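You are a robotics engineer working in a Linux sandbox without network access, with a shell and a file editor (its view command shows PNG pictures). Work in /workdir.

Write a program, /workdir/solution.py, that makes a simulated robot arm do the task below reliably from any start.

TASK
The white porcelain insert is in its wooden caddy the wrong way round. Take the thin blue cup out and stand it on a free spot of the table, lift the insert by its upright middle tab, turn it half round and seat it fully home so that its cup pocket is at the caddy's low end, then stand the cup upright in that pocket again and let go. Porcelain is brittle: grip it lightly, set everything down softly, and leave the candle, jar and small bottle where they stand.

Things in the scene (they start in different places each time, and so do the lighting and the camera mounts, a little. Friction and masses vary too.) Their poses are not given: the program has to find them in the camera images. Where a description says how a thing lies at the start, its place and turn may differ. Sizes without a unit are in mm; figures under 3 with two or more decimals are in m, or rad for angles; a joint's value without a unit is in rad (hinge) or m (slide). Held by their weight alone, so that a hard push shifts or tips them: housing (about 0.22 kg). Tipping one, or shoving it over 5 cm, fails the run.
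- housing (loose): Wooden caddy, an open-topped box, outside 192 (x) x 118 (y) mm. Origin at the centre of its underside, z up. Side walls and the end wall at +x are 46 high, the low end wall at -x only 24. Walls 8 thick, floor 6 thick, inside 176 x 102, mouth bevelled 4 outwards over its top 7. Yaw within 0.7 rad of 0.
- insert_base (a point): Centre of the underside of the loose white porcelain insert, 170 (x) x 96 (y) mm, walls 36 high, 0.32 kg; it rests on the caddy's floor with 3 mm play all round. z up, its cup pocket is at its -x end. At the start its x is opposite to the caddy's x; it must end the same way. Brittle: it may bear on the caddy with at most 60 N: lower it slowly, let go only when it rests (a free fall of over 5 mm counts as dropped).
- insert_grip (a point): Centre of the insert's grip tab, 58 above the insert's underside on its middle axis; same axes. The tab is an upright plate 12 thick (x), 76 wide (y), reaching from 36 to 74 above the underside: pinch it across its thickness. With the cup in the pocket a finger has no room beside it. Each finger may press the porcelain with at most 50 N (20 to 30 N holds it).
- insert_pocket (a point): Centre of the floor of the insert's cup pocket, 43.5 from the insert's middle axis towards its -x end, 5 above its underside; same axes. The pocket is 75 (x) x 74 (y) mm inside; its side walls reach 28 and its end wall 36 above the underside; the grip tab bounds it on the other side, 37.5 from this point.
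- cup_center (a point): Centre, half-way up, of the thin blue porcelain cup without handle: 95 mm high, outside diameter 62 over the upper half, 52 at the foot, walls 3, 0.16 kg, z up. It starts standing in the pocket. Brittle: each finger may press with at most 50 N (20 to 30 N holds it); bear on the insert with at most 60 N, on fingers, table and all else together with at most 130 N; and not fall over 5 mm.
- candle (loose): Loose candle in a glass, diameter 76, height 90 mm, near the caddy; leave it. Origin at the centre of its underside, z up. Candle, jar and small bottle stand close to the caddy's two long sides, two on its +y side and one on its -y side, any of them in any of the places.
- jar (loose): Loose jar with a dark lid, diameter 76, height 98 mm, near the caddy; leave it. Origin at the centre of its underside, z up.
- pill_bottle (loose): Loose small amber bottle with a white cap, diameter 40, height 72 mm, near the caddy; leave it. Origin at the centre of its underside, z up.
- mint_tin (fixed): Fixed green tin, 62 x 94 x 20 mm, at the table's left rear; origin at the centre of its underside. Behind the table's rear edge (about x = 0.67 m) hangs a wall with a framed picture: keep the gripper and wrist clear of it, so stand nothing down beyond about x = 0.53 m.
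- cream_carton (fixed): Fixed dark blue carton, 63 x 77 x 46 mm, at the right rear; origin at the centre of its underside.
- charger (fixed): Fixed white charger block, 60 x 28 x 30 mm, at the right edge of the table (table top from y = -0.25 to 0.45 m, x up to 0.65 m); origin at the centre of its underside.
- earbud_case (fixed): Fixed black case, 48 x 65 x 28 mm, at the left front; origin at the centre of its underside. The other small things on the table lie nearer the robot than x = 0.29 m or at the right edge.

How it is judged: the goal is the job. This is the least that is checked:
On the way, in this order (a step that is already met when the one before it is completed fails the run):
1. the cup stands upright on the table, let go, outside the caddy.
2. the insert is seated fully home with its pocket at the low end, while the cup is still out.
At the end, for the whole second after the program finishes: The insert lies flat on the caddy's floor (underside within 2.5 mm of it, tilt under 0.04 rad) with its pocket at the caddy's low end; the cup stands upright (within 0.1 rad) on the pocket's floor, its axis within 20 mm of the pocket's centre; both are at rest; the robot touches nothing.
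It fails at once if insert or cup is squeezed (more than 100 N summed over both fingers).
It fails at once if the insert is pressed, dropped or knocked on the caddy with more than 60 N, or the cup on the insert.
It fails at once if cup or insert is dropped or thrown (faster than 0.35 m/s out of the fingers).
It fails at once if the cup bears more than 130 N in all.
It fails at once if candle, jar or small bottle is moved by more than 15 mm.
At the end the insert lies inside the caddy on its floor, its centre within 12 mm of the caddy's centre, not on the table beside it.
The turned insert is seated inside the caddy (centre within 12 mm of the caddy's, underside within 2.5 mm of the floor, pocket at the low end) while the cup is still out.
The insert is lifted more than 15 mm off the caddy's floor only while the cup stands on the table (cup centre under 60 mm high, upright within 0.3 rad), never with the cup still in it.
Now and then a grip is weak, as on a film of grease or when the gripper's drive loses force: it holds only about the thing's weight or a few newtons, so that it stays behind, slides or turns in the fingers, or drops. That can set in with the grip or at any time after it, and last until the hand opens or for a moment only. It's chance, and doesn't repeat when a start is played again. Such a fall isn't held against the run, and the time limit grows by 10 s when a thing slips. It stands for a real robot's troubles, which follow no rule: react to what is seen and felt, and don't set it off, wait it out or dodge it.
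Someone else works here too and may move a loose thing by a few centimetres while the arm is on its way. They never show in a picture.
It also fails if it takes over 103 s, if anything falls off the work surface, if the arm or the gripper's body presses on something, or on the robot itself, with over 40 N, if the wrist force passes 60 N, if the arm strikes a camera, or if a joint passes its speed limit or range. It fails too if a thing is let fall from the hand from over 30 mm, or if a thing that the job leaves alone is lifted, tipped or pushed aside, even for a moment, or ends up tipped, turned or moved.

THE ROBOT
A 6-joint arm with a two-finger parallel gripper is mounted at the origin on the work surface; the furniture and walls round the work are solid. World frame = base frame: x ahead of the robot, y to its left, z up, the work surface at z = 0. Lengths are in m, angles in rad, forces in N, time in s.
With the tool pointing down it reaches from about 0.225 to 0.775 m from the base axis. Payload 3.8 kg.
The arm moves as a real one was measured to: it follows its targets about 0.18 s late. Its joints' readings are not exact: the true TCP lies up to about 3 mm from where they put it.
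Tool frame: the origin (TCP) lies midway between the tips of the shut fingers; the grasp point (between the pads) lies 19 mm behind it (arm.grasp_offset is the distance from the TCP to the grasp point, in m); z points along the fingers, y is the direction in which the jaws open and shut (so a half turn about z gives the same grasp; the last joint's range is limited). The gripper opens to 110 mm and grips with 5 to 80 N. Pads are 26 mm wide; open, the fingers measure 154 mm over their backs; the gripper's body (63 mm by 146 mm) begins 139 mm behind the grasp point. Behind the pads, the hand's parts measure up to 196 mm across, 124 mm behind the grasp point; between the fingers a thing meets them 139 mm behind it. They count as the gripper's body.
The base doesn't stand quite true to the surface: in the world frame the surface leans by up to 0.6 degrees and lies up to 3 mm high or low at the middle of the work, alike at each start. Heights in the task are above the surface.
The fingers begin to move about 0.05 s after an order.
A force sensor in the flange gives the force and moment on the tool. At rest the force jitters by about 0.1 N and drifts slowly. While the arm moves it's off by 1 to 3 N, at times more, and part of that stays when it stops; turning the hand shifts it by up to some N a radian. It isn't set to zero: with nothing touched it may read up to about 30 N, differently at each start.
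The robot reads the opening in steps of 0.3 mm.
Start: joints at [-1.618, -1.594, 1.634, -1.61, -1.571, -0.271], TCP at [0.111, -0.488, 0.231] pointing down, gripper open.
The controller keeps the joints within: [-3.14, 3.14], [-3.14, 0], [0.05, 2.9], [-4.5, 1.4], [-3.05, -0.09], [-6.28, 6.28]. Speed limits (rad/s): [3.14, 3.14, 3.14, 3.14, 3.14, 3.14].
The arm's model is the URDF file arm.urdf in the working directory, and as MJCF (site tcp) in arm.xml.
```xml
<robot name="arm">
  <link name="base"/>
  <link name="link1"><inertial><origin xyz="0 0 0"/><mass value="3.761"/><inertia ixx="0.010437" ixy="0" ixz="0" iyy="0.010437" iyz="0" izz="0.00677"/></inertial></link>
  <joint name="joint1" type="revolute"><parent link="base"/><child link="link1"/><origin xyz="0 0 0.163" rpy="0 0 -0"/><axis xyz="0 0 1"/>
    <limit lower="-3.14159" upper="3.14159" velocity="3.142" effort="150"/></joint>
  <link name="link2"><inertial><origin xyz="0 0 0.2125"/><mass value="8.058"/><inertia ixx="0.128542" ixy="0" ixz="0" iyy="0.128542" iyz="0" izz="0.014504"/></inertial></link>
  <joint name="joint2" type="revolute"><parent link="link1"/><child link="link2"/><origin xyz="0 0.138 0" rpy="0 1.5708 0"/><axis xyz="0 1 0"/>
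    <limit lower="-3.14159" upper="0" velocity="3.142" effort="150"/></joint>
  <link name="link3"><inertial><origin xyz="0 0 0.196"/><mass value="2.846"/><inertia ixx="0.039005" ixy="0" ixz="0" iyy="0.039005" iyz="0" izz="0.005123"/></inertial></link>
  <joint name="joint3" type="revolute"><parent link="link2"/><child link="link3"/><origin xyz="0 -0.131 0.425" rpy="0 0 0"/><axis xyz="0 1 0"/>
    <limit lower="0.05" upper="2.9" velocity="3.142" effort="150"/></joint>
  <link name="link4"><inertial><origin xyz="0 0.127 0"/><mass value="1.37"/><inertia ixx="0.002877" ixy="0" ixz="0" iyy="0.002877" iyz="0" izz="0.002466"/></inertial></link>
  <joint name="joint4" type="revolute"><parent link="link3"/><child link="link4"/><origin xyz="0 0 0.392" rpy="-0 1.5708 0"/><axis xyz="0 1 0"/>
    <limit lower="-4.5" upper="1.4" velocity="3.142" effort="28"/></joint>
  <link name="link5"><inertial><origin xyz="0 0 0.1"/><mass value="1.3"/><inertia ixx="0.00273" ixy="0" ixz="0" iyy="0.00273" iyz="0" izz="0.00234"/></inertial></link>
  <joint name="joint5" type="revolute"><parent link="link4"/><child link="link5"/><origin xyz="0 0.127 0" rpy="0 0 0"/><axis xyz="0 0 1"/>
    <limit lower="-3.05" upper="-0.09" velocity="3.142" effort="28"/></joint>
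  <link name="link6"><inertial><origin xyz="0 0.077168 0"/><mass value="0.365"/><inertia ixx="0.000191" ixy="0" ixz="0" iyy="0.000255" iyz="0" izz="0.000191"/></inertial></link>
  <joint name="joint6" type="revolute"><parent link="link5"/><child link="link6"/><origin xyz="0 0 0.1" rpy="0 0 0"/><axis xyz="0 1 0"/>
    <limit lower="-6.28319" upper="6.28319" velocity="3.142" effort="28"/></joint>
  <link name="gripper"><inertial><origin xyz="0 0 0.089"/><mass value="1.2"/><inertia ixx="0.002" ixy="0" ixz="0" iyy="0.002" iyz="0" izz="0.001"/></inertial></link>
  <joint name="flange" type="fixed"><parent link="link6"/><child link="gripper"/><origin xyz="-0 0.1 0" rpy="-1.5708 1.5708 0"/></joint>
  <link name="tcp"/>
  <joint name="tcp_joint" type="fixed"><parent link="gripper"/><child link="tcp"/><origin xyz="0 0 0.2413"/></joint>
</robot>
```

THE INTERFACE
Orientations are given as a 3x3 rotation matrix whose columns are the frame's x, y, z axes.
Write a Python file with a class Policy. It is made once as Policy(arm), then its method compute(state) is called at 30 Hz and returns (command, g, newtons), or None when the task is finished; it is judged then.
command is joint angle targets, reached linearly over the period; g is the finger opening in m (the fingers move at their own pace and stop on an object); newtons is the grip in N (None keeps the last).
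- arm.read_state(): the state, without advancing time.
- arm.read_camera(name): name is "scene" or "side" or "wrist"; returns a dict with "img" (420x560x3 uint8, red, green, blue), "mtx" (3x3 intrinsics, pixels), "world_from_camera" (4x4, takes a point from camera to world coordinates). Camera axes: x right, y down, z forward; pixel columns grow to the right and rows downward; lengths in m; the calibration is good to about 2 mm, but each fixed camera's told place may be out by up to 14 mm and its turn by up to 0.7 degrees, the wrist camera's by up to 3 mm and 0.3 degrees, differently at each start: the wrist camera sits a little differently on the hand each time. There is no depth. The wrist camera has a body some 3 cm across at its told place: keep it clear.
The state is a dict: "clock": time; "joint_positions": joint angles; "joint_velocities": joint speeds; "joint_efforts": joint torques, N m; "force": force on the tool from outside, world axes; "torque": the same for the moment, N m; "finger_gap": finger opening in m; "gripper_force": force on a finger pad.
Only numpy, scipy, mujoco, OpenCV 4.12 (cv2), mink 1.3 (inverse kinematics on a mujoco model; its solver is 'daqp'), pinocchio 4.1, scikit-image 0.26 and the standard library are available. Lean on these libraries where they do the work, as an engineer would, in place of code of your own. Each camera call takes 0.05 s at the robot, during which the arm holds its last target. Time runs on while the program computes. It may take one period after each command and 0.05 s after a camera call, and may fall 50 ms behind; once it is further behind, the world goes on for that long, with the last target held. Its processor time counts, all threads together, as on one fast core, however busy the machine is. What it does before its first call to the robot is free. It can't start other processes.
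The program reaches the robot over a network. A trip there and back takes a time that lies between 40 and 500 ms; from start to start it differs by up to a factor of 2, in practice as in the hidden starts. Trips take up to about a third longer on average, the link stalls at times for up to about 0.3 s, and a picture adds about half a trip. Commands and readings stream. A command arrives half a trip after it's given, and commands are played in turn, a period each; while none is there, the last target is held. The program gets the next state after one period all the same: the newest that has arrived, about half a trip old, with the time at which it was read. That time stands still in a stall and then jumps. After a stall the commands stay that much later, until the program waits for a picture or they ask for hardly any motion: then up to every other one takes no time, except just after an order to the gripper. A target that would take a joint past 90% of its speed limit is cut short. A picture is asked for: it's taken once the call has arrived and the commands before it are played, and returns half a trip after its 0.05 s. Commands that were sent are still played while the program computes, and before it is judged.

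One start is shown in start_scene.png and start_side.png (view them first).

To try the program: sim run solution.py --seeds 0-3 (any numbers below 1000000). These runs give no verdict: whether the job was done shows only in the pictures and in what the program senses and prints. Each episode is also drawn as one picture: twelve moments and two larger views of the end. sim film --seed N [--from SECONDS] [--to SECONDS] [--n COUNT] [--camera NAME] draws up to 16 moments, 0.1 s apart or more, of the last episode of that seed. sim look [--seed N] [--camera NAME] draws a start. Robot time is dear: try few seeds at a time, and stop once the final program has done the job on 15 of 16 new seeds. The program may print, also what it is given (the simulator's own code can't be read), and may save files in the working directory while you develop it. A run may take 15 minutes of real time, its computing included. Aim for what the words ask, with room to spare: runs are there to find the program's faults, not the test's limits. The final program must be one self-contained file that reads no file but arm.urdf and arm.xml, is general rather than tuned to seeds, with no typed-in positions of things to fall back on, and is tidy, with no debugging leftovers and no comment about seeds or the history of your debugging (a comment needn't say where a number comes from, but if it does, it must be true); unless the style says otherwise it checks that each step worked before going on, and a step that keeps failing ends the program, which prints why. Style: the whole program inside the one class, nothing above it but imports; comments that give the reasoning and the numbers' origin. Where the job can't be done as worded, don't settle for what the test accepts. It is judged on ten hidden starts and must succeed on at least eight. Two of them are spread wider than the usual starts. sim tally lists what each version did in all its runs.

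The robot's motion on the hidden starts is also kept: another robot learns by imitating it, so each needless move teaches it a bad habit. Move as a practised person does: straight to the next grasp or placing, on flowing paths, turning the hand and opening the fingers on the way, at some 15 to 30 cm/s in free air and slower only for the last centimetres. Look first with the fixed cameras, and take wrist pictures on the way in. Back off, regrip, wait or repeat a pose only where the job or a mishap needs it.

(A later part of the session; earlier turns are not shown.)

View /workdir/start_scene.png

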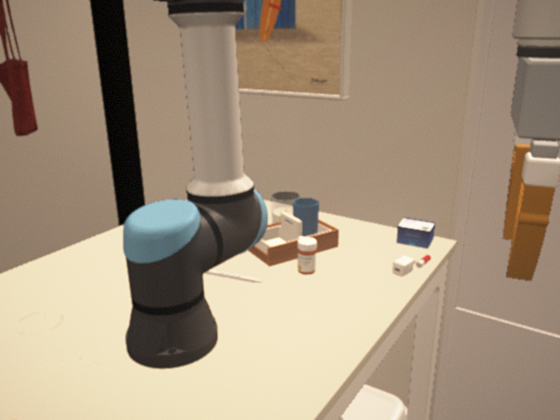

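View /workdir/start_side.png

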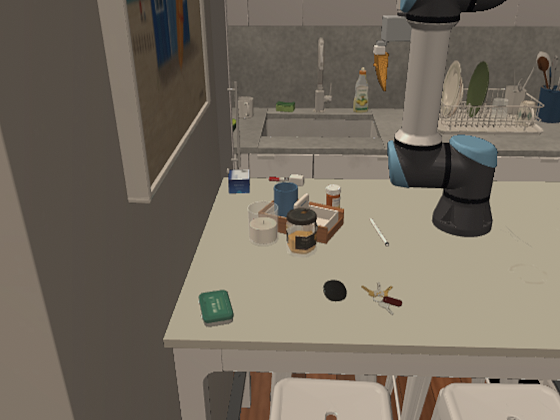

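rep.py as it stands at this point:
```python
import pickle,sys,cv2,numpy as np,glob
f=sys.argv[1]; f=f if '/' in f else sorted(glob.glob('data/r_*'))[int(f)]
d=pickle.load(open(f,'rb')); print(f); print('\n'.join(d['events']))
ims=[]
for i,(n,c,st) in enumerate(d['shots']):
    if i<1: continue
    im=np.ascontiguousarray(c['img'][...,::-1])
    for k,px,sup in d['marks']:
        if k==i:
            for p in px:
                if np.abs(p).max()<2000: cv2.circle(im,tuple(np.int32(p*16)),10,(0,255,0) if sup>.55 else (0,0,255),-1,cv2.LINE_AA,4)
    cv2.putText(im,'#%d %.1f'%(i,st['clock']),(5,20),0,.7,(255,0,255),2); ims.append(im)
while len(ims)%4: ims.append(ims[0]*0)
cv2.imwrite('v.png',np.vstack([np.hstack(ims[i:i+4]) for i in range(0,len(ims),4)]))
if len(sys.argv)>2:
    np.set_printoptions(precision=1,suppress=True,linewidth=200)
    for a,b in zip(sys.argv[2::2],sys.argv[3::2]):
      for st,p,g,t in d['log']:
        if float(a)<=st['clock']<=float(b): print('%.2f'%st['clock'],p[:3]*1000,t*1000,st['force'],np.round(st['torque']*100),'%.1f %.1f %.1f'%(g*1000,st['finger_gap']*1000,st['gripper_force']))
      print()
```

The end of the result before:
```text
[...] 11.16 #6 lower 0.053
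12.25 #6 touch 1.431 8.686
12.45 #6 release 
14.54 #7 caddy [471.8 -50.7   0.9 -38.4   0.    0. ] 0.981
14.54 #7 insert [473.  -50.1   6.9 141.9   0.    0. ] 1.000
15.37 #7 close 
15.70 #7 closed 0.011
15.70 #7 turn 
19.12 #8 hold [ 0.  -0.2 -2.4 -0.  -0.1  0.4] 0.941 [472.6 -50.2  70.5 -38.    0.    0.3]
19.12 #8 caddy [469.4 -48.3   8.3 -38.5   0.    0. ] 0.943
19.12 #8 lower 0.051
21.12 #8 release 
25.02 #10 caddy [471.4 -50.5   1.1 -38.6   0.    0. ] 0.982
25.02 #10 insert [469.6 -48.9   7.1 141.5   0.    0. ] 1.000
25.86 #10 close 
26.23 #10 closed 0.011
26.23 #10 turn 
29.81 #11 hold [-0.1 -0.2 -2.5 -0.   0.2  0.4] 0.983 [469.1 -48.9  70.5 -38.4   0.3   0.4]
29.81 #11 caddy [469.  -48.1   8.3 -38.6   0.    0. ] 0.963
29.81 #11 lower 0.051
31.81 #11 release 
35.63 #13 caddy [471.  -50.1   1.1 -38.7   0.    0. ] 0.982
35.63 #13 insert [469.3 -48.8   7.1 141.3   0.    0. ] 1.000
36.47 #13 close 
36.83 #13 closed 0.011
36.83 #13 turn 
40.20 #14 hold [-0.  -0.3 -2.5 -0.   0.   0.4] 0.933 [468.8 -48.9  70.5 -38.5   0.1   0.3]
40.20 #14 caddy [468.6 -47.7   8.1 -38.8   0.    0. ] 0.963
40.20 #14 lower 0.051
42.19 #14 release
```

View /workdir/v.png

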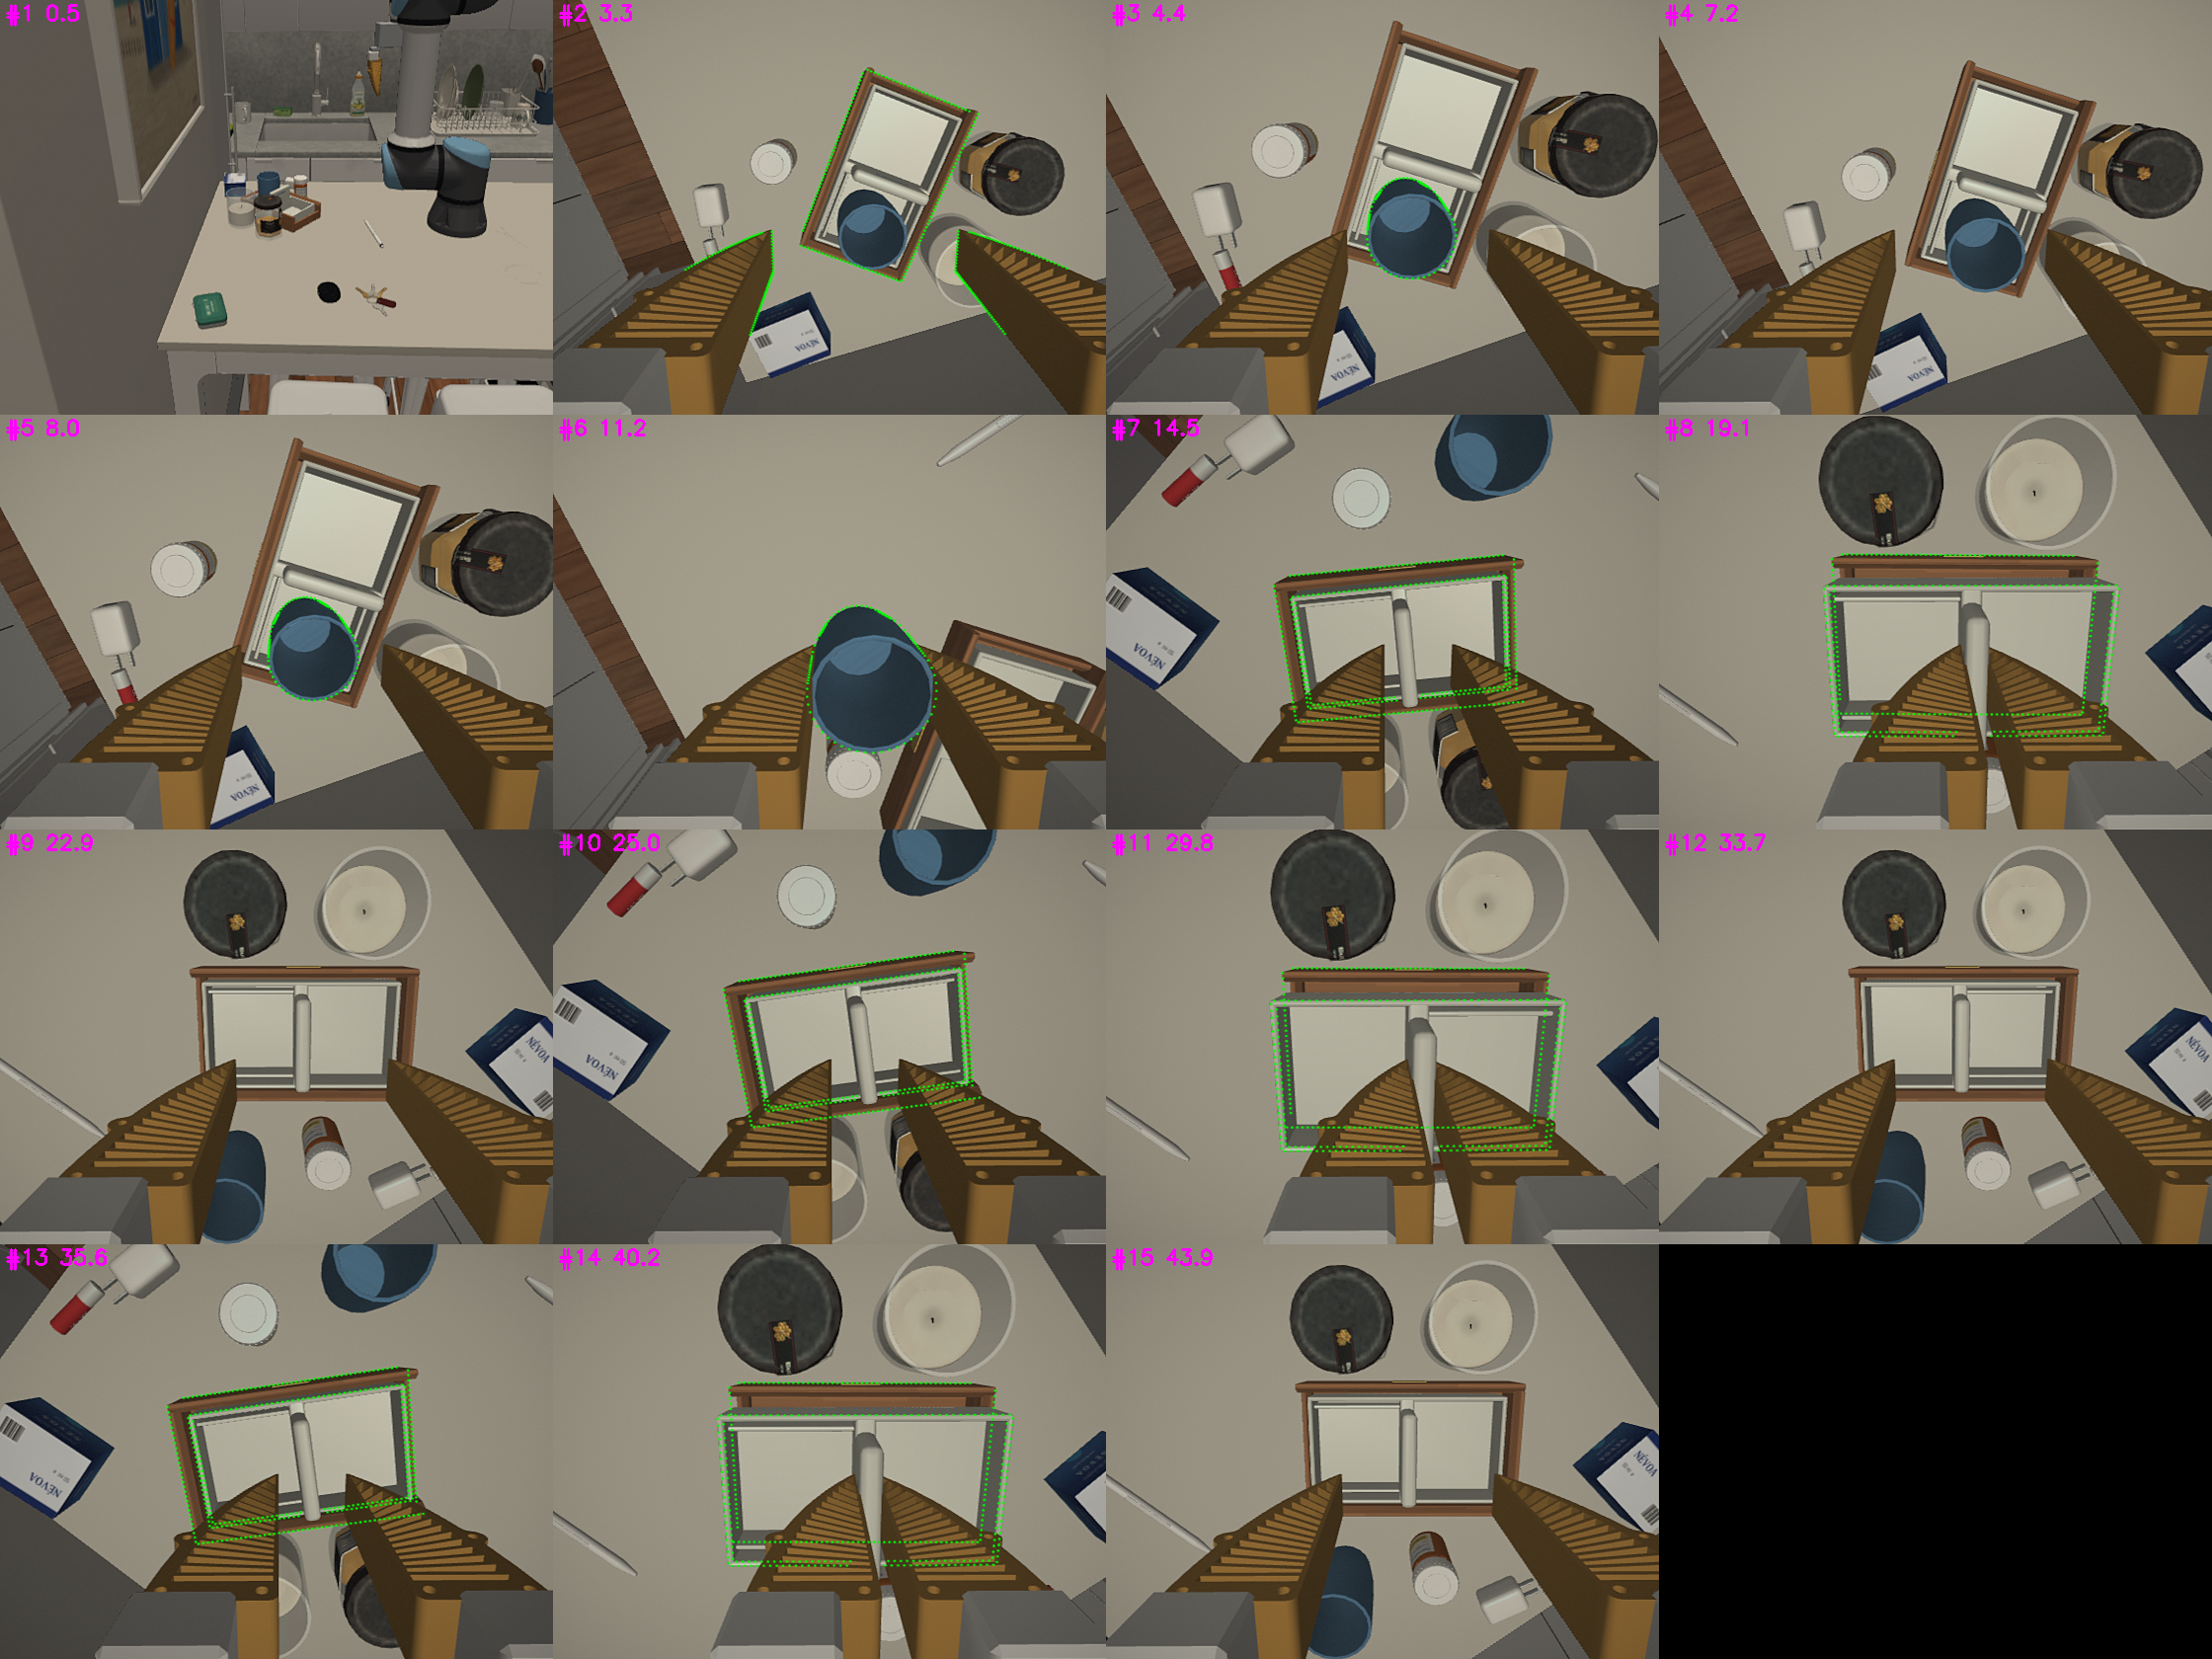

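```bash
cd /workdir; python rep.py -1 5.2 6.6 8.8 10 11.2 13.2 15.4 16.5 | tail -n +40
```

```text
36.83 #13 turn 
40.20 #14 hold [-0.  -0.3 -2.5 -0.   0.   0.4] 0.933 [468.8 -48.9  70.5 -38.5   0.1   0.3]
40.20 #14 caddy [468.6 -47.7   8.1 -38.8   0.    0. ] 0.963
40.20 #14 lower 0.051
42.19 #14 release 
5.20 [504.8 -80.7  63.6] [504.9 -80.7  79.6] [  7.8 -14.7  -8.1] [-53. -23. -14.] 0.0 84.1 0.0
5.24 [504.8 -80.7  63.6] [504.8 -80.7  75.4] [  8.1 -14.6  -7.1] [-53. -24. -14.] 0.0 84.1 0.0
5.27 [504.8 -80.7  63.6] [504.8 -80.7  73.2] [  8.4 -14.8  -7.1] [-54. -25. -15.] 0.0 84.1 0.0
5.29 [504.8 -80.7  63.6] [504.8 -80.7  71.3] [  8.1 -14.4  -7.3] [-53. -24. -15.] 0.0 84.1 0.0
5.34 [504.8 -80.7  63.6] [504.7 -80.6  68.4] [  7.8 -14.1  -6.9] [-53. -22. -14.] 0.0 84.1 0.0
5.37 [504.8 -80.7  63.6] [504.7 -80.6  67.2] [  8.  -14.   -6.8] [-53. -24. -14.] 0.0 84.1 0.0
5.40 [504.8 -80.7  63.6] [504.8 -80.7  66.2] [  7.6 -13.7  -7.5] [-54. -24. -14.] 0.0 84.1 0.0
5.43 [504.8 -80.7  63.6] [504.7 -80.7  65.4] [  7.8 -14.1  -7.1] [-54. -24. -14.] 0.0 82.5 0.0
5.47 [504.8 -80.7  63.6] [504.7 -80.7  64.7] [  7.7 -14.1  -6.6] [-53. -24. -14.] 0.0 72.4 0.0
5.51 [504.8 -80.7  63.6] [504.7 -80.7  64.4] [  7.8 -14.3  -6.5] [-54. -25. -15.] 0.0 61.0 0.0
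5.54 [504.8 -80.7  64. ] [504.9 -80.7  64.3] [  6.1 -13.3  -0.2] [-26.  40. -17.] 0.0 58.8 22.0
5.57 [504.8 -80.7  65.4] [504.9 -80.7  64.3] [  5.3 -13.1   1.5] [-19.  60. -18.] 0.0 58.8 21.9
5.61 [504.8 -80.7  67.7] [505.  -80.7  64.2] [  5.4 -12.6   2.5] [-17.  65. -15.] 0.0 58.8 21.9
5.62 [504.8 -80.7  70.8] [505.  -80.8  64.2] [  4.9 -12.4   2.8] [-15.  70. -16.] 0.0 58.8 21.9
5.66 [504.8 -80.7  74.8] [505.  -80.8  64.2] [  5.2 -12.6   3.2] [-12.  78. -17.] 0.0 58.8 21.9
5.71 [504.8 -80.7  79.8] [505.  -80.8  64.2] [  8.6 -15.5  -5.2] [-84. -34. -12.] 0.0 58.5 22.5
5.73 [504.8 -80.7  85.6] [504.9 -80.8  64. ] [  8.5 -14.5  -5.9] [-64. -32. -14.] 0.0 59.1 8.9
5.77 [504.8 -80.7  92.3] [504.9 -80.7  63.8] [  8.2 -14.   -6.6] [-53. -31. -14.] 0.0 59.4 5.6
5.81 [504.8 -80.7  99.8] [504.8 -80.7  63.8] [  8.2 -13.5  -7.5] [-54. -29. -14.] 0.0 59.4 4.8
5.84 [504.8 -80.7 108.3] [504.7 -80.7  64.1] [  8.5 -14.3  -7.7] [-55. -28. -14.] 0.0 59.4 4.7
5.87 [504.8 -80.7 117.6] [504.7 -80.6  64.6] [  8.1 -14.2  -7.7] [-54. -26. -14.] 0.0 59.4 4.7
5.91 [504.8 -80.7 126.4] [504.6 -80.6  66.2] [  8.  -14.1  -8.3] [-53. -25. -14.] 0.0 59.4 4.7
5.93 [504.7 -80.7 134.3] [504.6 -80.6  67.5] [  8.5 -13.5  -8.4] [-53. -24. -14.] 0.0 59.4 4.7
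5.96 [504.1 -80.8 141.6] [504.5 -80.6  69.3] [  8.1 -13.8  -8.7] [-54. -24. -14.] 0.0 59.7 4.7
6.00 [502.7 -81.1 148.7] [504.6 -80.6  73.2] [  8.8 -13.4  -8.3] [-51. -25. -13.] 0.0 59.7 4.7
6.03 [500.3 -81.6 155.5] [504.6 -80.6  77.2] [  8.2 -13.9  -8.7] [-53. -24. -14.] 0.0 59.7 4.7
6.07 [496.7 -82.3 161.8] [504.6 -80.6  81.9] [  7.9 -13.3  -8.3] [-52. -24. -14.] 0.0 59.7 4.7
6.11 [491.8 -83.3 167.1] [504.7 -80.7  89.2] [  8.  -13.8  -8.4] [-48. -25. -14.] 0.0 59.7 4.7
6.13 [485.9 -84.5 171.1] [504.8 -80.7  94.1] [  7.1 -14.1  -8.6] [-47. -25. -14.] 0.0 59.4 4.7
6.17 [479.3 -85.8 173.9] [505.  -80.8 101.2] [  7.3 -14.2  -7.5] [-45. -28. -14.] 0.0 59.1 4.6
6.20 [472.3 -87.3 175.6] [505.1 -80.8 108.7] [  7.9 -13.9  -7.4] [-47. -30. -15.] 0.0 57.5 4.1
6.23 [472.3 -87.3 175.6] [505.1 -80.9 116.3] [  7.2 -14.5  -6.9] [-54. -29. -15.] 90.0 33.5 0.0
6.26 [472.3 -87.3 175.6] [505. -81. 122.] [  7.4 -14.7  -6.8] [-53. -34. -14.] 90.0 19.9 0.0
6.29 [472.3 -87.3 175.6] [504.4 -81.2 129.5] [  7.7 -15.   -6.4] [-51. -37. -14.] 90.0 9.8 0.0
6.33 [472.3 -87.3 175.6] [503.2 -81.5 136.8] [  8.1 -14.7  -5.7] [-49. -41. -15.] 90.0 4.7 0.0
6.37 [472.3 -87.3 175.6] [500.8 -82.  145.4] [  8.7 -14.3  -6.7] [-49. -45. -15.] 90.0 1.9 0.0
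6.40 [472.3 -87.3 175.6] [497.8 -82.6 151.7] [  8.9 -13.8  -6.9] [-49. -45. -15.] 90.0 0.9 0.0
6.43 [472.3 -87.3 175.6] [494.1 -83.4 157.4] [  8.6 -13.9  -6.5] [-50. -44. -14.] 90.0 0.6 0.0
6.47 [472.3 -87.3 175.6] [489.7 -84.3 162.1] [  6.9 -14.6  -5.6] [-55. -16. -14.] 90.0 1.9 0.0
6.51 [472.3 -87.3 175.6] [484.7 -85.3 166.7] [  5.6 -14.7  -6.2] [-57.  -6. -14.] 90.0 12.0 0.0
6.53 [472.3 -87.3 175.6] [482.2 -85.7 168.8] [  6.3 -15.   -5.8] [-58.  -5. -14.] 90.0 20.2 0.0
6.57 [472.3 -87.3 175.6] [479.5 -86.2 170.8] [  6.6 -15.   -6.7] [-57.  -8. -14.] 90.0 32.9 0.0

8.80 [505.8 -80.9  63.6] [505.8 -80.9  73.5] [  8.3 -13.9  -7.3] [-53. -25. -15.] 0.0 84.1 0.0
8.82 [505.8 -80.9  63.6] [505.8 -80.9  71.6] [  7.8 -13.8  -8. ] [-53. -23. -13.] 0.0 84.1 0.0
8.88 [505.8 -80.9  63.6] [505.7 -80.9  68.6] [  7.6 -14.3  -7.9] [-53. -23. -15.] 0.0 84.1 0.0
8.91 [505.8 -80.9  63.6] [505.7 -80.9  67.1] [  7.8 -14.6  -6.9] [-54. -24. -14.] 0.0 84.1 0.0
8.93 [505.8 -80.9  63.6] [505.7 -80.9  66.3] [  7.  -14.2  -6.8] [-54. -25. -15.] 0.0 84.1 0.0
8.97 [505.8 -80.9  63.6] [505.7 -80.9  65.3] [  7.9 -14.9  -6.6] [-54. -24. -15.] 0.0 82.5 0.0
9.01 [505.8 -80.9  63.6] [505.7 -80.9  64.8] [  7.7 -14.1  -6.5] [-54. -23. -14.] 0.0 74.9 0.0
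9.05 [505.8 -80.9  63.6] [505.8 -80.9  64.4] [  7.5 -14.5  -6.8] [-54. -23. -15.] 0.0 61.0 0.0
9.07 [505.8 -80.9  64. ] [505.8 -80.9  64.2] [  6.7 -13.3  -0.9] [-23.  12. -15.] 0.0 58.5 22.0
9.11 [505.8 -80.9  65.4] [505.9 -80.9  64.2] [  5.3 -13.    0.7] [-11.  50. -16.] 0.0 58.5 21.9
9.15 [505.8 -80.9  67.7] [506.  -80.9  64.2] [  5.5 -12.9   1.4] [-12.  53. -15.] 0.0 58.5 21.9
9.18 [505.8 -80.9  70.8] [506.  -80.9  64.1] [  4.8 -12.7   2.3] [ -6.  65. -16.] 0.0 58.5 21.9
9.21 [505.8 -80.9  74.8] [506.  -81.   64.1] [  4.6 -12.9   2.4] [ -5.  71. -15.] 0.0 58.5 21.9
9.24 [505.8 -80.9  79.8] [506.  -81.   64.1] [  5.1 -12.7   2.2] [-10.  58. -14.] 0.0 58.5 21.9
9.28 [505.8 -80.9  85.6] [506.  -81.   64.1] [  5.1 -12.6   2.7] [ -8.  64. -15.] 0.0 58.5 21.9
9.31 [505.8 -80.9  92.3] [506.  -81.   64.1] [  5.2 -13.    2.4] [ -9.  62. -15.] 0.0 58.5 21.9
9.34 [505.8 -80.9  99.8] [506.  -81.   64.2] [  6.2 -12.9  -0.5] [-19.  35. -16.] 0.0 58.5 21.9
9.38 [505.8 -80.9 108.3] [505.9 -80.9  64.4] [  8.1 -14.1  -8.8] [-58. -27. -15.] 0.0 58.5 22.0
9.42 [505.8 -80.9 117.6] [505.6 -80.9  65. ] [  7.7 -14.3  -9.3] [-54. -20. -14.] 0.0 58.5 22.0
9.44 [505.8 -80.9 126.4] [505.5 -80.8  65.8] [  7.4 -13.8  -8.7] [-54. -22. -15.] 0.0 58.5 22.0
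9.45 [505.7 -80.9 134.3] [505.5 -80.8  66.1] [  7.8 -14.   -9.4] [-54. -22. -14.] 0.0 58.5 22.0
9.45 [505.1 -81.1 141.6] [505.5 -80.8  66.1] [  7.8 -14.   -9.4] [-54. -22. -14.] 0.0 58.5 22.0
9.55 [503.7 -81.3 148.7] [505.5 -80.8  74. ] [  7.9 -14.  -10.3] [-54. -23. -15.] 0.0 58.5 22.0
9.58 [501.3 -81.8 155.5] [505.5 -80.8  78.2] [  8.1 -14.1 -10. ] [-54. -23. -14.] 0.0 58.5 22.0
9.60 [497.7 -82.6 161.8] [505.5 -80.8  80.6] [  8.9 -14.8  -9. ] [-56. -23. -14.] 0.0 58.5 22.0
9.65 [492.8 -83.5 167.1] [505.8 -80.9  88.7] [  8.6 -15.1  -8.3] [-57. -27. -15.] 0.0 58.5 22.0
9.68 [486.9 -84.7 171.1] [505.9 -81.   92.9] [  8.5 -14.9  -8.7] [-57. -27. -14.] 0.0 58.5 22.0
9.70 [480.3 -86.  173.9] [505.9 -81.   97.3] [  8.1 -13.9  -9.9] [-54. -24. -14.] 0.0 58.5 22.0
9.74 [473.3 -87.4 175.6] [505.9 -81.  105.3] [  7.4 -14.   -9.6] [-54. -23. -14.] 0.0 58.5 22.0
9.78 [466.2 -88.8 176.4] [505.9 -81.1 112.2] [  8.1 -13.9  -9.3] [-55. -27. -15.] 0.0 58.5 22.0
9.82 [459.  -90.3 176.5] [505.8 -81.2 121.1] [  8.7 -13.7  -9.6] [-52. -34. -14.] 0.0 58.5 22.0
9.84 [451.2 -91.8 176.5] [505.5 -81.3 126.5] [  8.5 -13.8  -8.1] [-52. -37. -14.] 0.0 58.5 22.0
9.88 [442.4 -93.6 176.5] [504.7 -81.5 133.6] [  8.4 -13.6  -8.5] [-52. -41. -15.] 0.0 58.5 22.0
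9.91 [433.2 -95.4 176.5] [503.3 -81.8 140.6] [  8.8 -13.2  -9. ] [-50. -47. -14.] 0.0 58.5 22.0
9.94 [424.1 -97.2 176.5] [501.  -82.3 147.2] [  9.1 -13.   -8.9] [-50. -49. -15.] 0.0 58.5 22.0
9.98 [414.9 -99.1 176.5] [497.  -83.1 154.7] [  8.4 -12.8  -8.4] [-49. -49. -14.] 0.0 58.5 22.0

11.22 [ 335.  -115.    78.5] [ 335.  -114.9   84.6] [  8.1 -14.1  -8.2] [-55. -25. -14.] 0.0 58.5 22.0
11.26 [ 335.  -115.    75.4] [ 334.9 -114.9   84. ] [  7.4 -14.6  -8.2] [-54. -22. -15.] 0.0 58.5 22.0
11.29 [ 335.  -115.    72.9] [ 334.9 -114.9   83.5] [  7.4 -14.2  -8.5] [-54. -22. -14.] 0.0 58.5 22.0
11.32 [ 335.  -115.    71.3] [ 334.9 -114.9   83.2] [  7.3 -14.1  -8.3] [-55. -23. -15.] 0.0 58.5 22.0
11.37 [ 335. -115.   70.] [ 334.9 -114.9   82.9] [  7.3 -14.1  -8.1] [-54. -22. -14.] 0.0 58.5 22.0
11.39 [ 335.  -115.    68.6] [ 334.9 -114.9   82.8] [  7.6 -14.1  -7.8] [-53. -23. -14.] 0.0 58.5 22.0
11.42 [ 335.  -115.    67.3] [ 334.9 -114.9   82.6] [  7.6 -14.6  -8. ] [-54. -23. -14.] 0.0 58.5 22.0
11.47 [ 335. -115.   66.] [ 335.  -115.    81.9] [  7.5 -14.1  -8. ] [-55. -22. -14.] 0.0 58.5 22.0
11.50 [ 335.  -115.    64.6] [ 335. -115.   81.] [  7.7 -14.   -8.2] [-54. -23. -14.] 0.0 58.5 22.0
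11.53 [ 335.  -115.    63.3] [ 335.  -115.    79.5] [  7.6 -14.3  -7.2] [-53. -25. -14.] 0.0 58.5 22.0
11.54 [ 335. -115.   62.] [ 335.  -115.    79.2] [  8.  -14.4  -8.1] [-54. -24. -15.] 0.0 58.5 22.0
11.58 [ 335.  -115.    60.6] [ 335.  -115.    77.1] [  7.8 -14.   -8.2] [-53. -25. -14.] 0.0 58.5 22.0
11.62 [ 335.  -115.    59.4] [ 335. -115.   75.] [  7.4 -14.3  -7.6] [-53. -24. -14.] 0.0 58.5 22.0
11.67 [ 335.  -115.    58.3] [ 334.9 -114.9   72.9] [  7.7 -14.6  -7.8] [-54. -23. -15.] 0.0 58.5 22.0
11.68 [ 335.  -115.    57.4] [ 334.9 -114.9   72.2] [  8.1 -14.4  -7.4] [-54. -24. -15.] 0.0 58.5 22.0
11.72 [ 335.  -115.    56.5] [ 334.9 -114.9   70.3] [  8.  -14.4  -7.6] [-53. -24. -15.] 0.0 58.5 22.0
11.74 [ 335.  -115.    55.7] [ 334.9 -114.9   69.6] [  8.1 -14.9  -8.1] [-55. -24. -14.] 0.0 58.5 22.0
11.79 [ 335. -115.   55.] [ 334.9 -114.9   67.6] [  8.  -14.2  -8.5] [-53. -24. -14.] 0.0 58.5 22.0
11.82 [ 335.  -115.    54.4] [ 334.9 -115.    66.2] [  7.7 -14.2  -7.6] [-53. -24. -15.] 0.0 58.5 22.0
11.85 [ 335.  -115.    53.9] [ 334.9 -114.9   65.2] [  7.6 -14.5  -7.8] [-54. -24. -15.] 0.0 58.5 22.0
11.89 [ 335.  -115.    53.4] [ 335.  -115.    63.6] [  8.6 -14.7  -8.5] [-55. -24. -14.] 0.0 58.5 22.0
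11.93 [ 335.  -115.    52.9] [ 334.9 -114.9   62. ] [  8.6 -14.4  -8. ] [-54. -24. -14.] 0.0 58.5 22.0
11.97 [ 335.  -115.    52.5] [ 334.9 -114.9   60.8] [  7.9 -14.   -8.4] [-54. -24. -14.] 0.0 58.5 22.0
12.00 [ 335.  -115.    52.2] [ 334.9 -114.9   59.7] [  8.  -14.4  -8.3] [-54. -24. -14.] 0.0 58.5 22.0
12.03 [ 335.  -115.    51.9] [ 334.9 -115.    58.7] [  7.8 -14.6  -8.6] [-54. -24. -14.] 0.0 58.5 22.0
12.07 [ 335.  -115.    51.6] [ 334.9 -114.9   57.7] [  8.3 -14.4  -8.3] [-53. -23. -15.] 0.0 58.5 22.0
12.09 [ 335.  -115.    51.3] [ 334.9 -114.9   57. ] [  8.4 -13.8  -7.9] [-54. -24. -15.] 0.0 58.5 22.0
12.12 [ 335. -115.   51.] [ 334.9 -114.9   56.2] [  8.2 -14.3  -8. ] [-54. -24. -15.] 0.0 58.5 22.0
12.15 [ 335.  -115.    50.8] [ 334.9 -114.9   55.7] [  8.3 -14.1  -8.2] [-54. -25. -14.] 0.0 58.5 22.0
12.20 [ 335.  -115.    50.5] [ 334.9 -114.9   54.7] [  8.  -14.1  -7.8] [-53. -23. -15.] 0.0 58.5 22.0
12.22 [ 335.  -115.    50.2] [ 334.9 -114.9   54.2] [  7.1 -13.3  -6.1] [-48. -21. -14.] 0.0 58.5 22.0
12.25 [ 335. -115.   54.] [ 335.1 -115.    54. ] [  5.7 -10.1   6.7] [ 55.  53. -14.] 0.0 58.5 21.9
12.29 [ 335. -115.   54.] [ 335.3 -115.1   53.8] [ 1.  -7.4 19.8] [164. 189. -14.] 0.0 58.5 21.8
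12.32 [ 335. -115.   54.] [ 335.4 -115.2   53.6] [-1.1 -5.4 27.4] [226. 257. -13.] 0.0 58.5 21.7
12.36 [ 335. -115.   54.] [ 335.6 -115.4   53.5] [-0.3 -5.9 29.9] [214. 246. -13.] 0.0 58.5 21.7
12.39 [ 335. -115.   54.] [ 335.8 -115.5   53.4] [-2.  -5.1 35.3] [241. 289. -13.] 0.0 58.5 21.7
12.43 [ 335. -115.   54.] [ 335.9 -115.7   53.3] [-3.1 -3.9 39.8] [272. 326. -12.] 0.0 58.5 21.7
12.45 [ 335. -115.   54.] [ 336.  -115.7   53.2] [-2.1 -5.3 38.2] [240. 289. -13.] 84.0 58.5 21.7
12.48 [ 335. -115.   54.] [ 336.1 -115.8   53. ] [-2.  -5.1 38.2] [238. 296. -13.] 84.0 58.5 21.7
12.53 [ 335. -115.   54.] [ 336.  -115.7   53.2] [ 0.2 -6.6 27.9] [179. 223. -14.] 84.0 58.5 21.7
12.57 [ 335. -115.   54.] [ 335.8 -115.6   53.4] [ 4.3 -9.4 13.5] [ 71.  96. -14.] 84.0 58.5 21.9
12.59 [ 335. -115.   54.] [ 335.7 -115.5   53.6] [  6.3 -11.3   6.9] [ 13.  22. -14.] 84.0 58.5 21.9
12.62 [ 335. -115.   54.] [ 335.7 -115.5   53.7] [  8.9 -13.7   0.4] [-54. -51. -14.] 84.0 58.5 21.9
12.66 [ 335. -115.   54.] [ 335.5 -115.4   53.8] [  9.9 -14.5  -2.5] [-83. -71. -13.] 84.0 58.5 22.0
12.70 [ 335. -115.   54.] [ 335.4 -115.3   53.9] [  8.  -14.2  -6.4] [-56. -22. -14.] 84.0 61.3 0.0
12.72 [ 335. -115.   54.] [ 335.2 -115.2   53.8] [  7.7 -13.7  -6.6] [-52. -21. -15.] 84.0 67.6 0.0
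12.76 [ 335.  -115.    54.5] [ 335.1 -115.    53.8] [  7.9 -14.   -6.5] [-52. -22. -14.] 84.0 75.8 0.0
12.79 [ 335.  -115.    55.8] [ 335.  -115.    53.8] [  8.1 -13.6  -6.7] [-52. -24. -14.] 84.0 79.9 0.0
12.82 [ 335.  -115.    58.1] [ 335.  -115.    53.9] [  8.2 -13.8  -6.7] [-53. -24. -14.] 84.0 81.8 0.0
12.87 [ 335.  -115.    61.2] [ 335.  -115.    53.9] [  7.9 -14.1  -6.6] [-52. -23. -14.] 84.0 83.1 0.0
12.88 [ 335.  -115.    65.3] [ 335.  -115.    53.9] [  8.1 -13.8  -6.5] [-53. -24. -15.] 84.0 83.4 0.0
12.92 [ 335.  -115.    70.2] [ 335.  -115.    53.9] [  7.9 -14.1  -6.8] [-54. -24. -15.] 84.0 83.7 0.0
12.96 [ 335. -115.   76.] [ 335.  -115.    53.9] [  8.3 -14.   -6.5] [-53. -24. -15.] 84.0 83.7 0.0
12.99 [ 335.  -115.    82.7] [ 335. -115.   54.] [  8.2 -14.1  -6.4] [-53. -24. -15.] 84.0 84.1 0.0
13.03 [ 335.  -115.    90.3] [ 335.  -115.    54.1] [  8.1 -14.   -6.9] [-54. -25. -14.] 84.0 84.1 0.0
13.05 [ 335.  -115.    98.5] [ 335.  -114.9   54.3] [  8.1 -14.2  -7.1] [-54. -25. -14.] 84.0 84.1 0.0
13.10 [ 335. -115.  106.] [ 334.9 -114.9   55.3] [  8.1 -13.6  -8.1] [-53. -24. -14.] 84.0 84.1 0.0
13.12 [ 335.3 -114.9  112.8] [ 334.9 -114.9   56.2] [  7.7 -14.1  -7.4] [-54. -23. -15.] 40.0 84.1 0.0
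13.16 [ 336.1 -114.5  119.4] [ 334.8 -114.9   58. ] [  8.  -14.1  -7.8] [-53. -24. -13.] 40.0 84.1 0.0
13.18 [ 337.6 -113.8  125.7] [ 334.8 -114.9   59.8] [  7.8 -13.7  -8. ] [-53. -23. -14.] 40.0 84.1 0.0

15.40 [473.  -50.1  43.9] [473.  -50.1  56.8] [ 9.7 -1.4 -6.7] [ -9. -38.  -7.] 0.0 40.1 0.0
15.44 [473.  -50.1  43.9] [473.  -50.1  53.2] [ 9.7 -1.3 -6.7] [-10. -38.  -6.] 0.0 40.1 0.0
15.46 [473.  -50.1  43.9] [473.  -50.1  51.9] [10.  -0.7 -6.5] [-10. -37.  -8.] 0.0 40.1 0.0
15.51 [473.  -50.1  43.9] [472.9 -50.1  48.9] [ 9.6 -1.6 -7.2] [ -9. -37.  -8.] 0.0 40.1 0.0
15.53 [473.  -50.1  43.9] [472.9 -50.1  47.8] [ 9.5 -1.6 -7.1] [-10. -37.  -7.] 0.0 40.1 0.0
15.57 [473.  -50.1  43.9] [472.9 -50.1  46.7] [10.1 -1.5 -6.8] [-10. -39.  -7.] 0.0 40.1 0.0
15.60 [473.  -50.1  43.9] [472.9 -50.1  45.9] [ 9.9 -1.9 -6.5] [ -9. -38.  -7.] 0.0 38.6 0.0
15.64 [473.  -50.1  43.9] [472.9 -50.1  45.2] [10.3 -1.5 -6.8] [-10. -40.  -7.] 0.0 28.4 0.0
15.67 [473.  -50.1  43.9] [472.9 -50.1  44.9] [10.1 -1.2 -7. ] [ -9. -39.  -8.] 0.0 20.2 0.0
15.70 [473.  -50.1  44.4] [472.9 -50.1  44.6] [ 8.6 -0.7 -2.3] [ 9. -2. -8.] 0.0 11.1 23.8
15.72 [473.  -50.1  45.8] [472.9 -50.1  44.5] [ 7.3 -0.   0.4] [24. 48. -8.] 0.0 11.1 22.0
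15.77 [473.  -50.1  48. ] [473.  -50.1  44.5] [ 6.7 -0.1  2.3] [31. 67. -8.] 0.0 11.1 22.0
15.80 [473.  -50.1  51.2] [473.1 -50.1  44.5] [6.3 0.3 2.5] [31. 73. -7.] 0.0 11.1 22.0
15.82 [473.  -50.1  55.2] [473.1 -50.2  44.5] [6.2 0.2 2.8] [33. 77. -7.] 0.0 11.1 22.0
15.87 [473.  -50.1  60.1] [473.1 -50.2  44.4] [6.  0.5 3.5] [35. 81. -7.] 0.0 11.1 22.0
15.91 [473.  -50.1  65.9] [473.2 -50.2  44.5] [5.8 0.7 3.6] [36. 84. -7.] 0.0 11.1 22.0
15.94 [473.  -50.1  71.9] [473.2 -50.2  44.5] [6.2 0.5 2.9] [33. 74. -7.] 0.0 11.1 22.0
15.97 [473.  -50.1  77.9] [473.1 -50.1  44.5] [ 7.4  0.  -0.1] [19. 36. -7.] 0.0 11.1 22.0
15.98 [473.  -50.1  83.9] [473.1 -50.1  44.6] [ 8.8 -0.3 -4. ] [ 3. -8. -7.] 0.0 11.1 22.0
16.02 [473.  -50.1  89.9] [472.9 -50.1  45. ] [ 10.   -1.8 -11.5] [-12. -40.  -7.] 0.0 11.1 22.0
16.07 [473.  -50.1  95.9] [472.6 -49.9  46. ] [  9.9  -1.6 -12.4] [ -8. -32.  -7.] 0.0 11.1 22.0
16.09 [473.  -50.1 101.9] [472.5 -49.9  47.2] [  9.8  -1.  -12.1] [ -9. -35.  -8.] 0.0 11.1 22.0
16.14 [473.  -50.1 107.9] [472.4 -49.9  50.8] [ 10.1  -1.2 -12.7] [-11. -38.  -7.] 0.0 11.1 22.0
16.15 [473.  -50.1 113.9] [472.5 -49.9  51.6] [ 10.   -1.4 -13.1] [-12. -37.  -7.] 0.0 11.1 22.0
16.21 [473.  -50.1 119.9] [472.6 -50.   58.2] [  9.6  -2.  -12.8] [-11. -37.  -7.] 0.0 11.1 22.0
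16.23 [473.  -50.1 125.9] [472.6 -50.   61.5] [  9.7  -1.4 -12.6] [-11. -37.  -7.] 0.0 11.1 22.0
16.27 [473.  -50.1 131.9] [472.7 -50.   66.5] [ 10.   -2.1 -12. ] [-11. -39.  -7.] 0.0 11.1 22.0
16.30 [473.  -50.1 137.8] [472.8 -50.   71.7] [ 10.   -2.2 -12.1] [-13. -38.  -7.] 0.0 11.1 22.0
16.32 [473.  -50.1 142.9] [472.8 -50.1  75.7] [ 10.   -1.5 -11.5] [-12. -37.  -7.] 0.0 11.1 22.0
16.37 [473.  -50.1 147.3] [473.  -50.1  82.7] [  9.8  -2.5 -11.6] [-11. -38.  -7.] 0.0 11.1 22.0
16.40 [473.  -50.1 151.3] [473.  -50.1  88.4] [  8.6  -2.1 -11.2] [-11. -39.  -7.] 0.0 11.1 22.0
16.40 [473.  -50.1 154.9] [473.  -50.1  88.4] [  8.6  -2.1 -11.2] [-11. -39.  -7.] 0.0 11.1 22.0
16.40 [473.  -50.1 157.3] [473.  -50.1  88.4] [  8.6  -2.1 -11.2] [-11. -39.  -7.] 0.0 11.1 22.0
16.50 [473.  -50.1 158.6] [473.1 -50.2 106. ] [  9.8  -1.2 -11.2] [-11. -38.  -7.] 0.0 11.1 22.0
```

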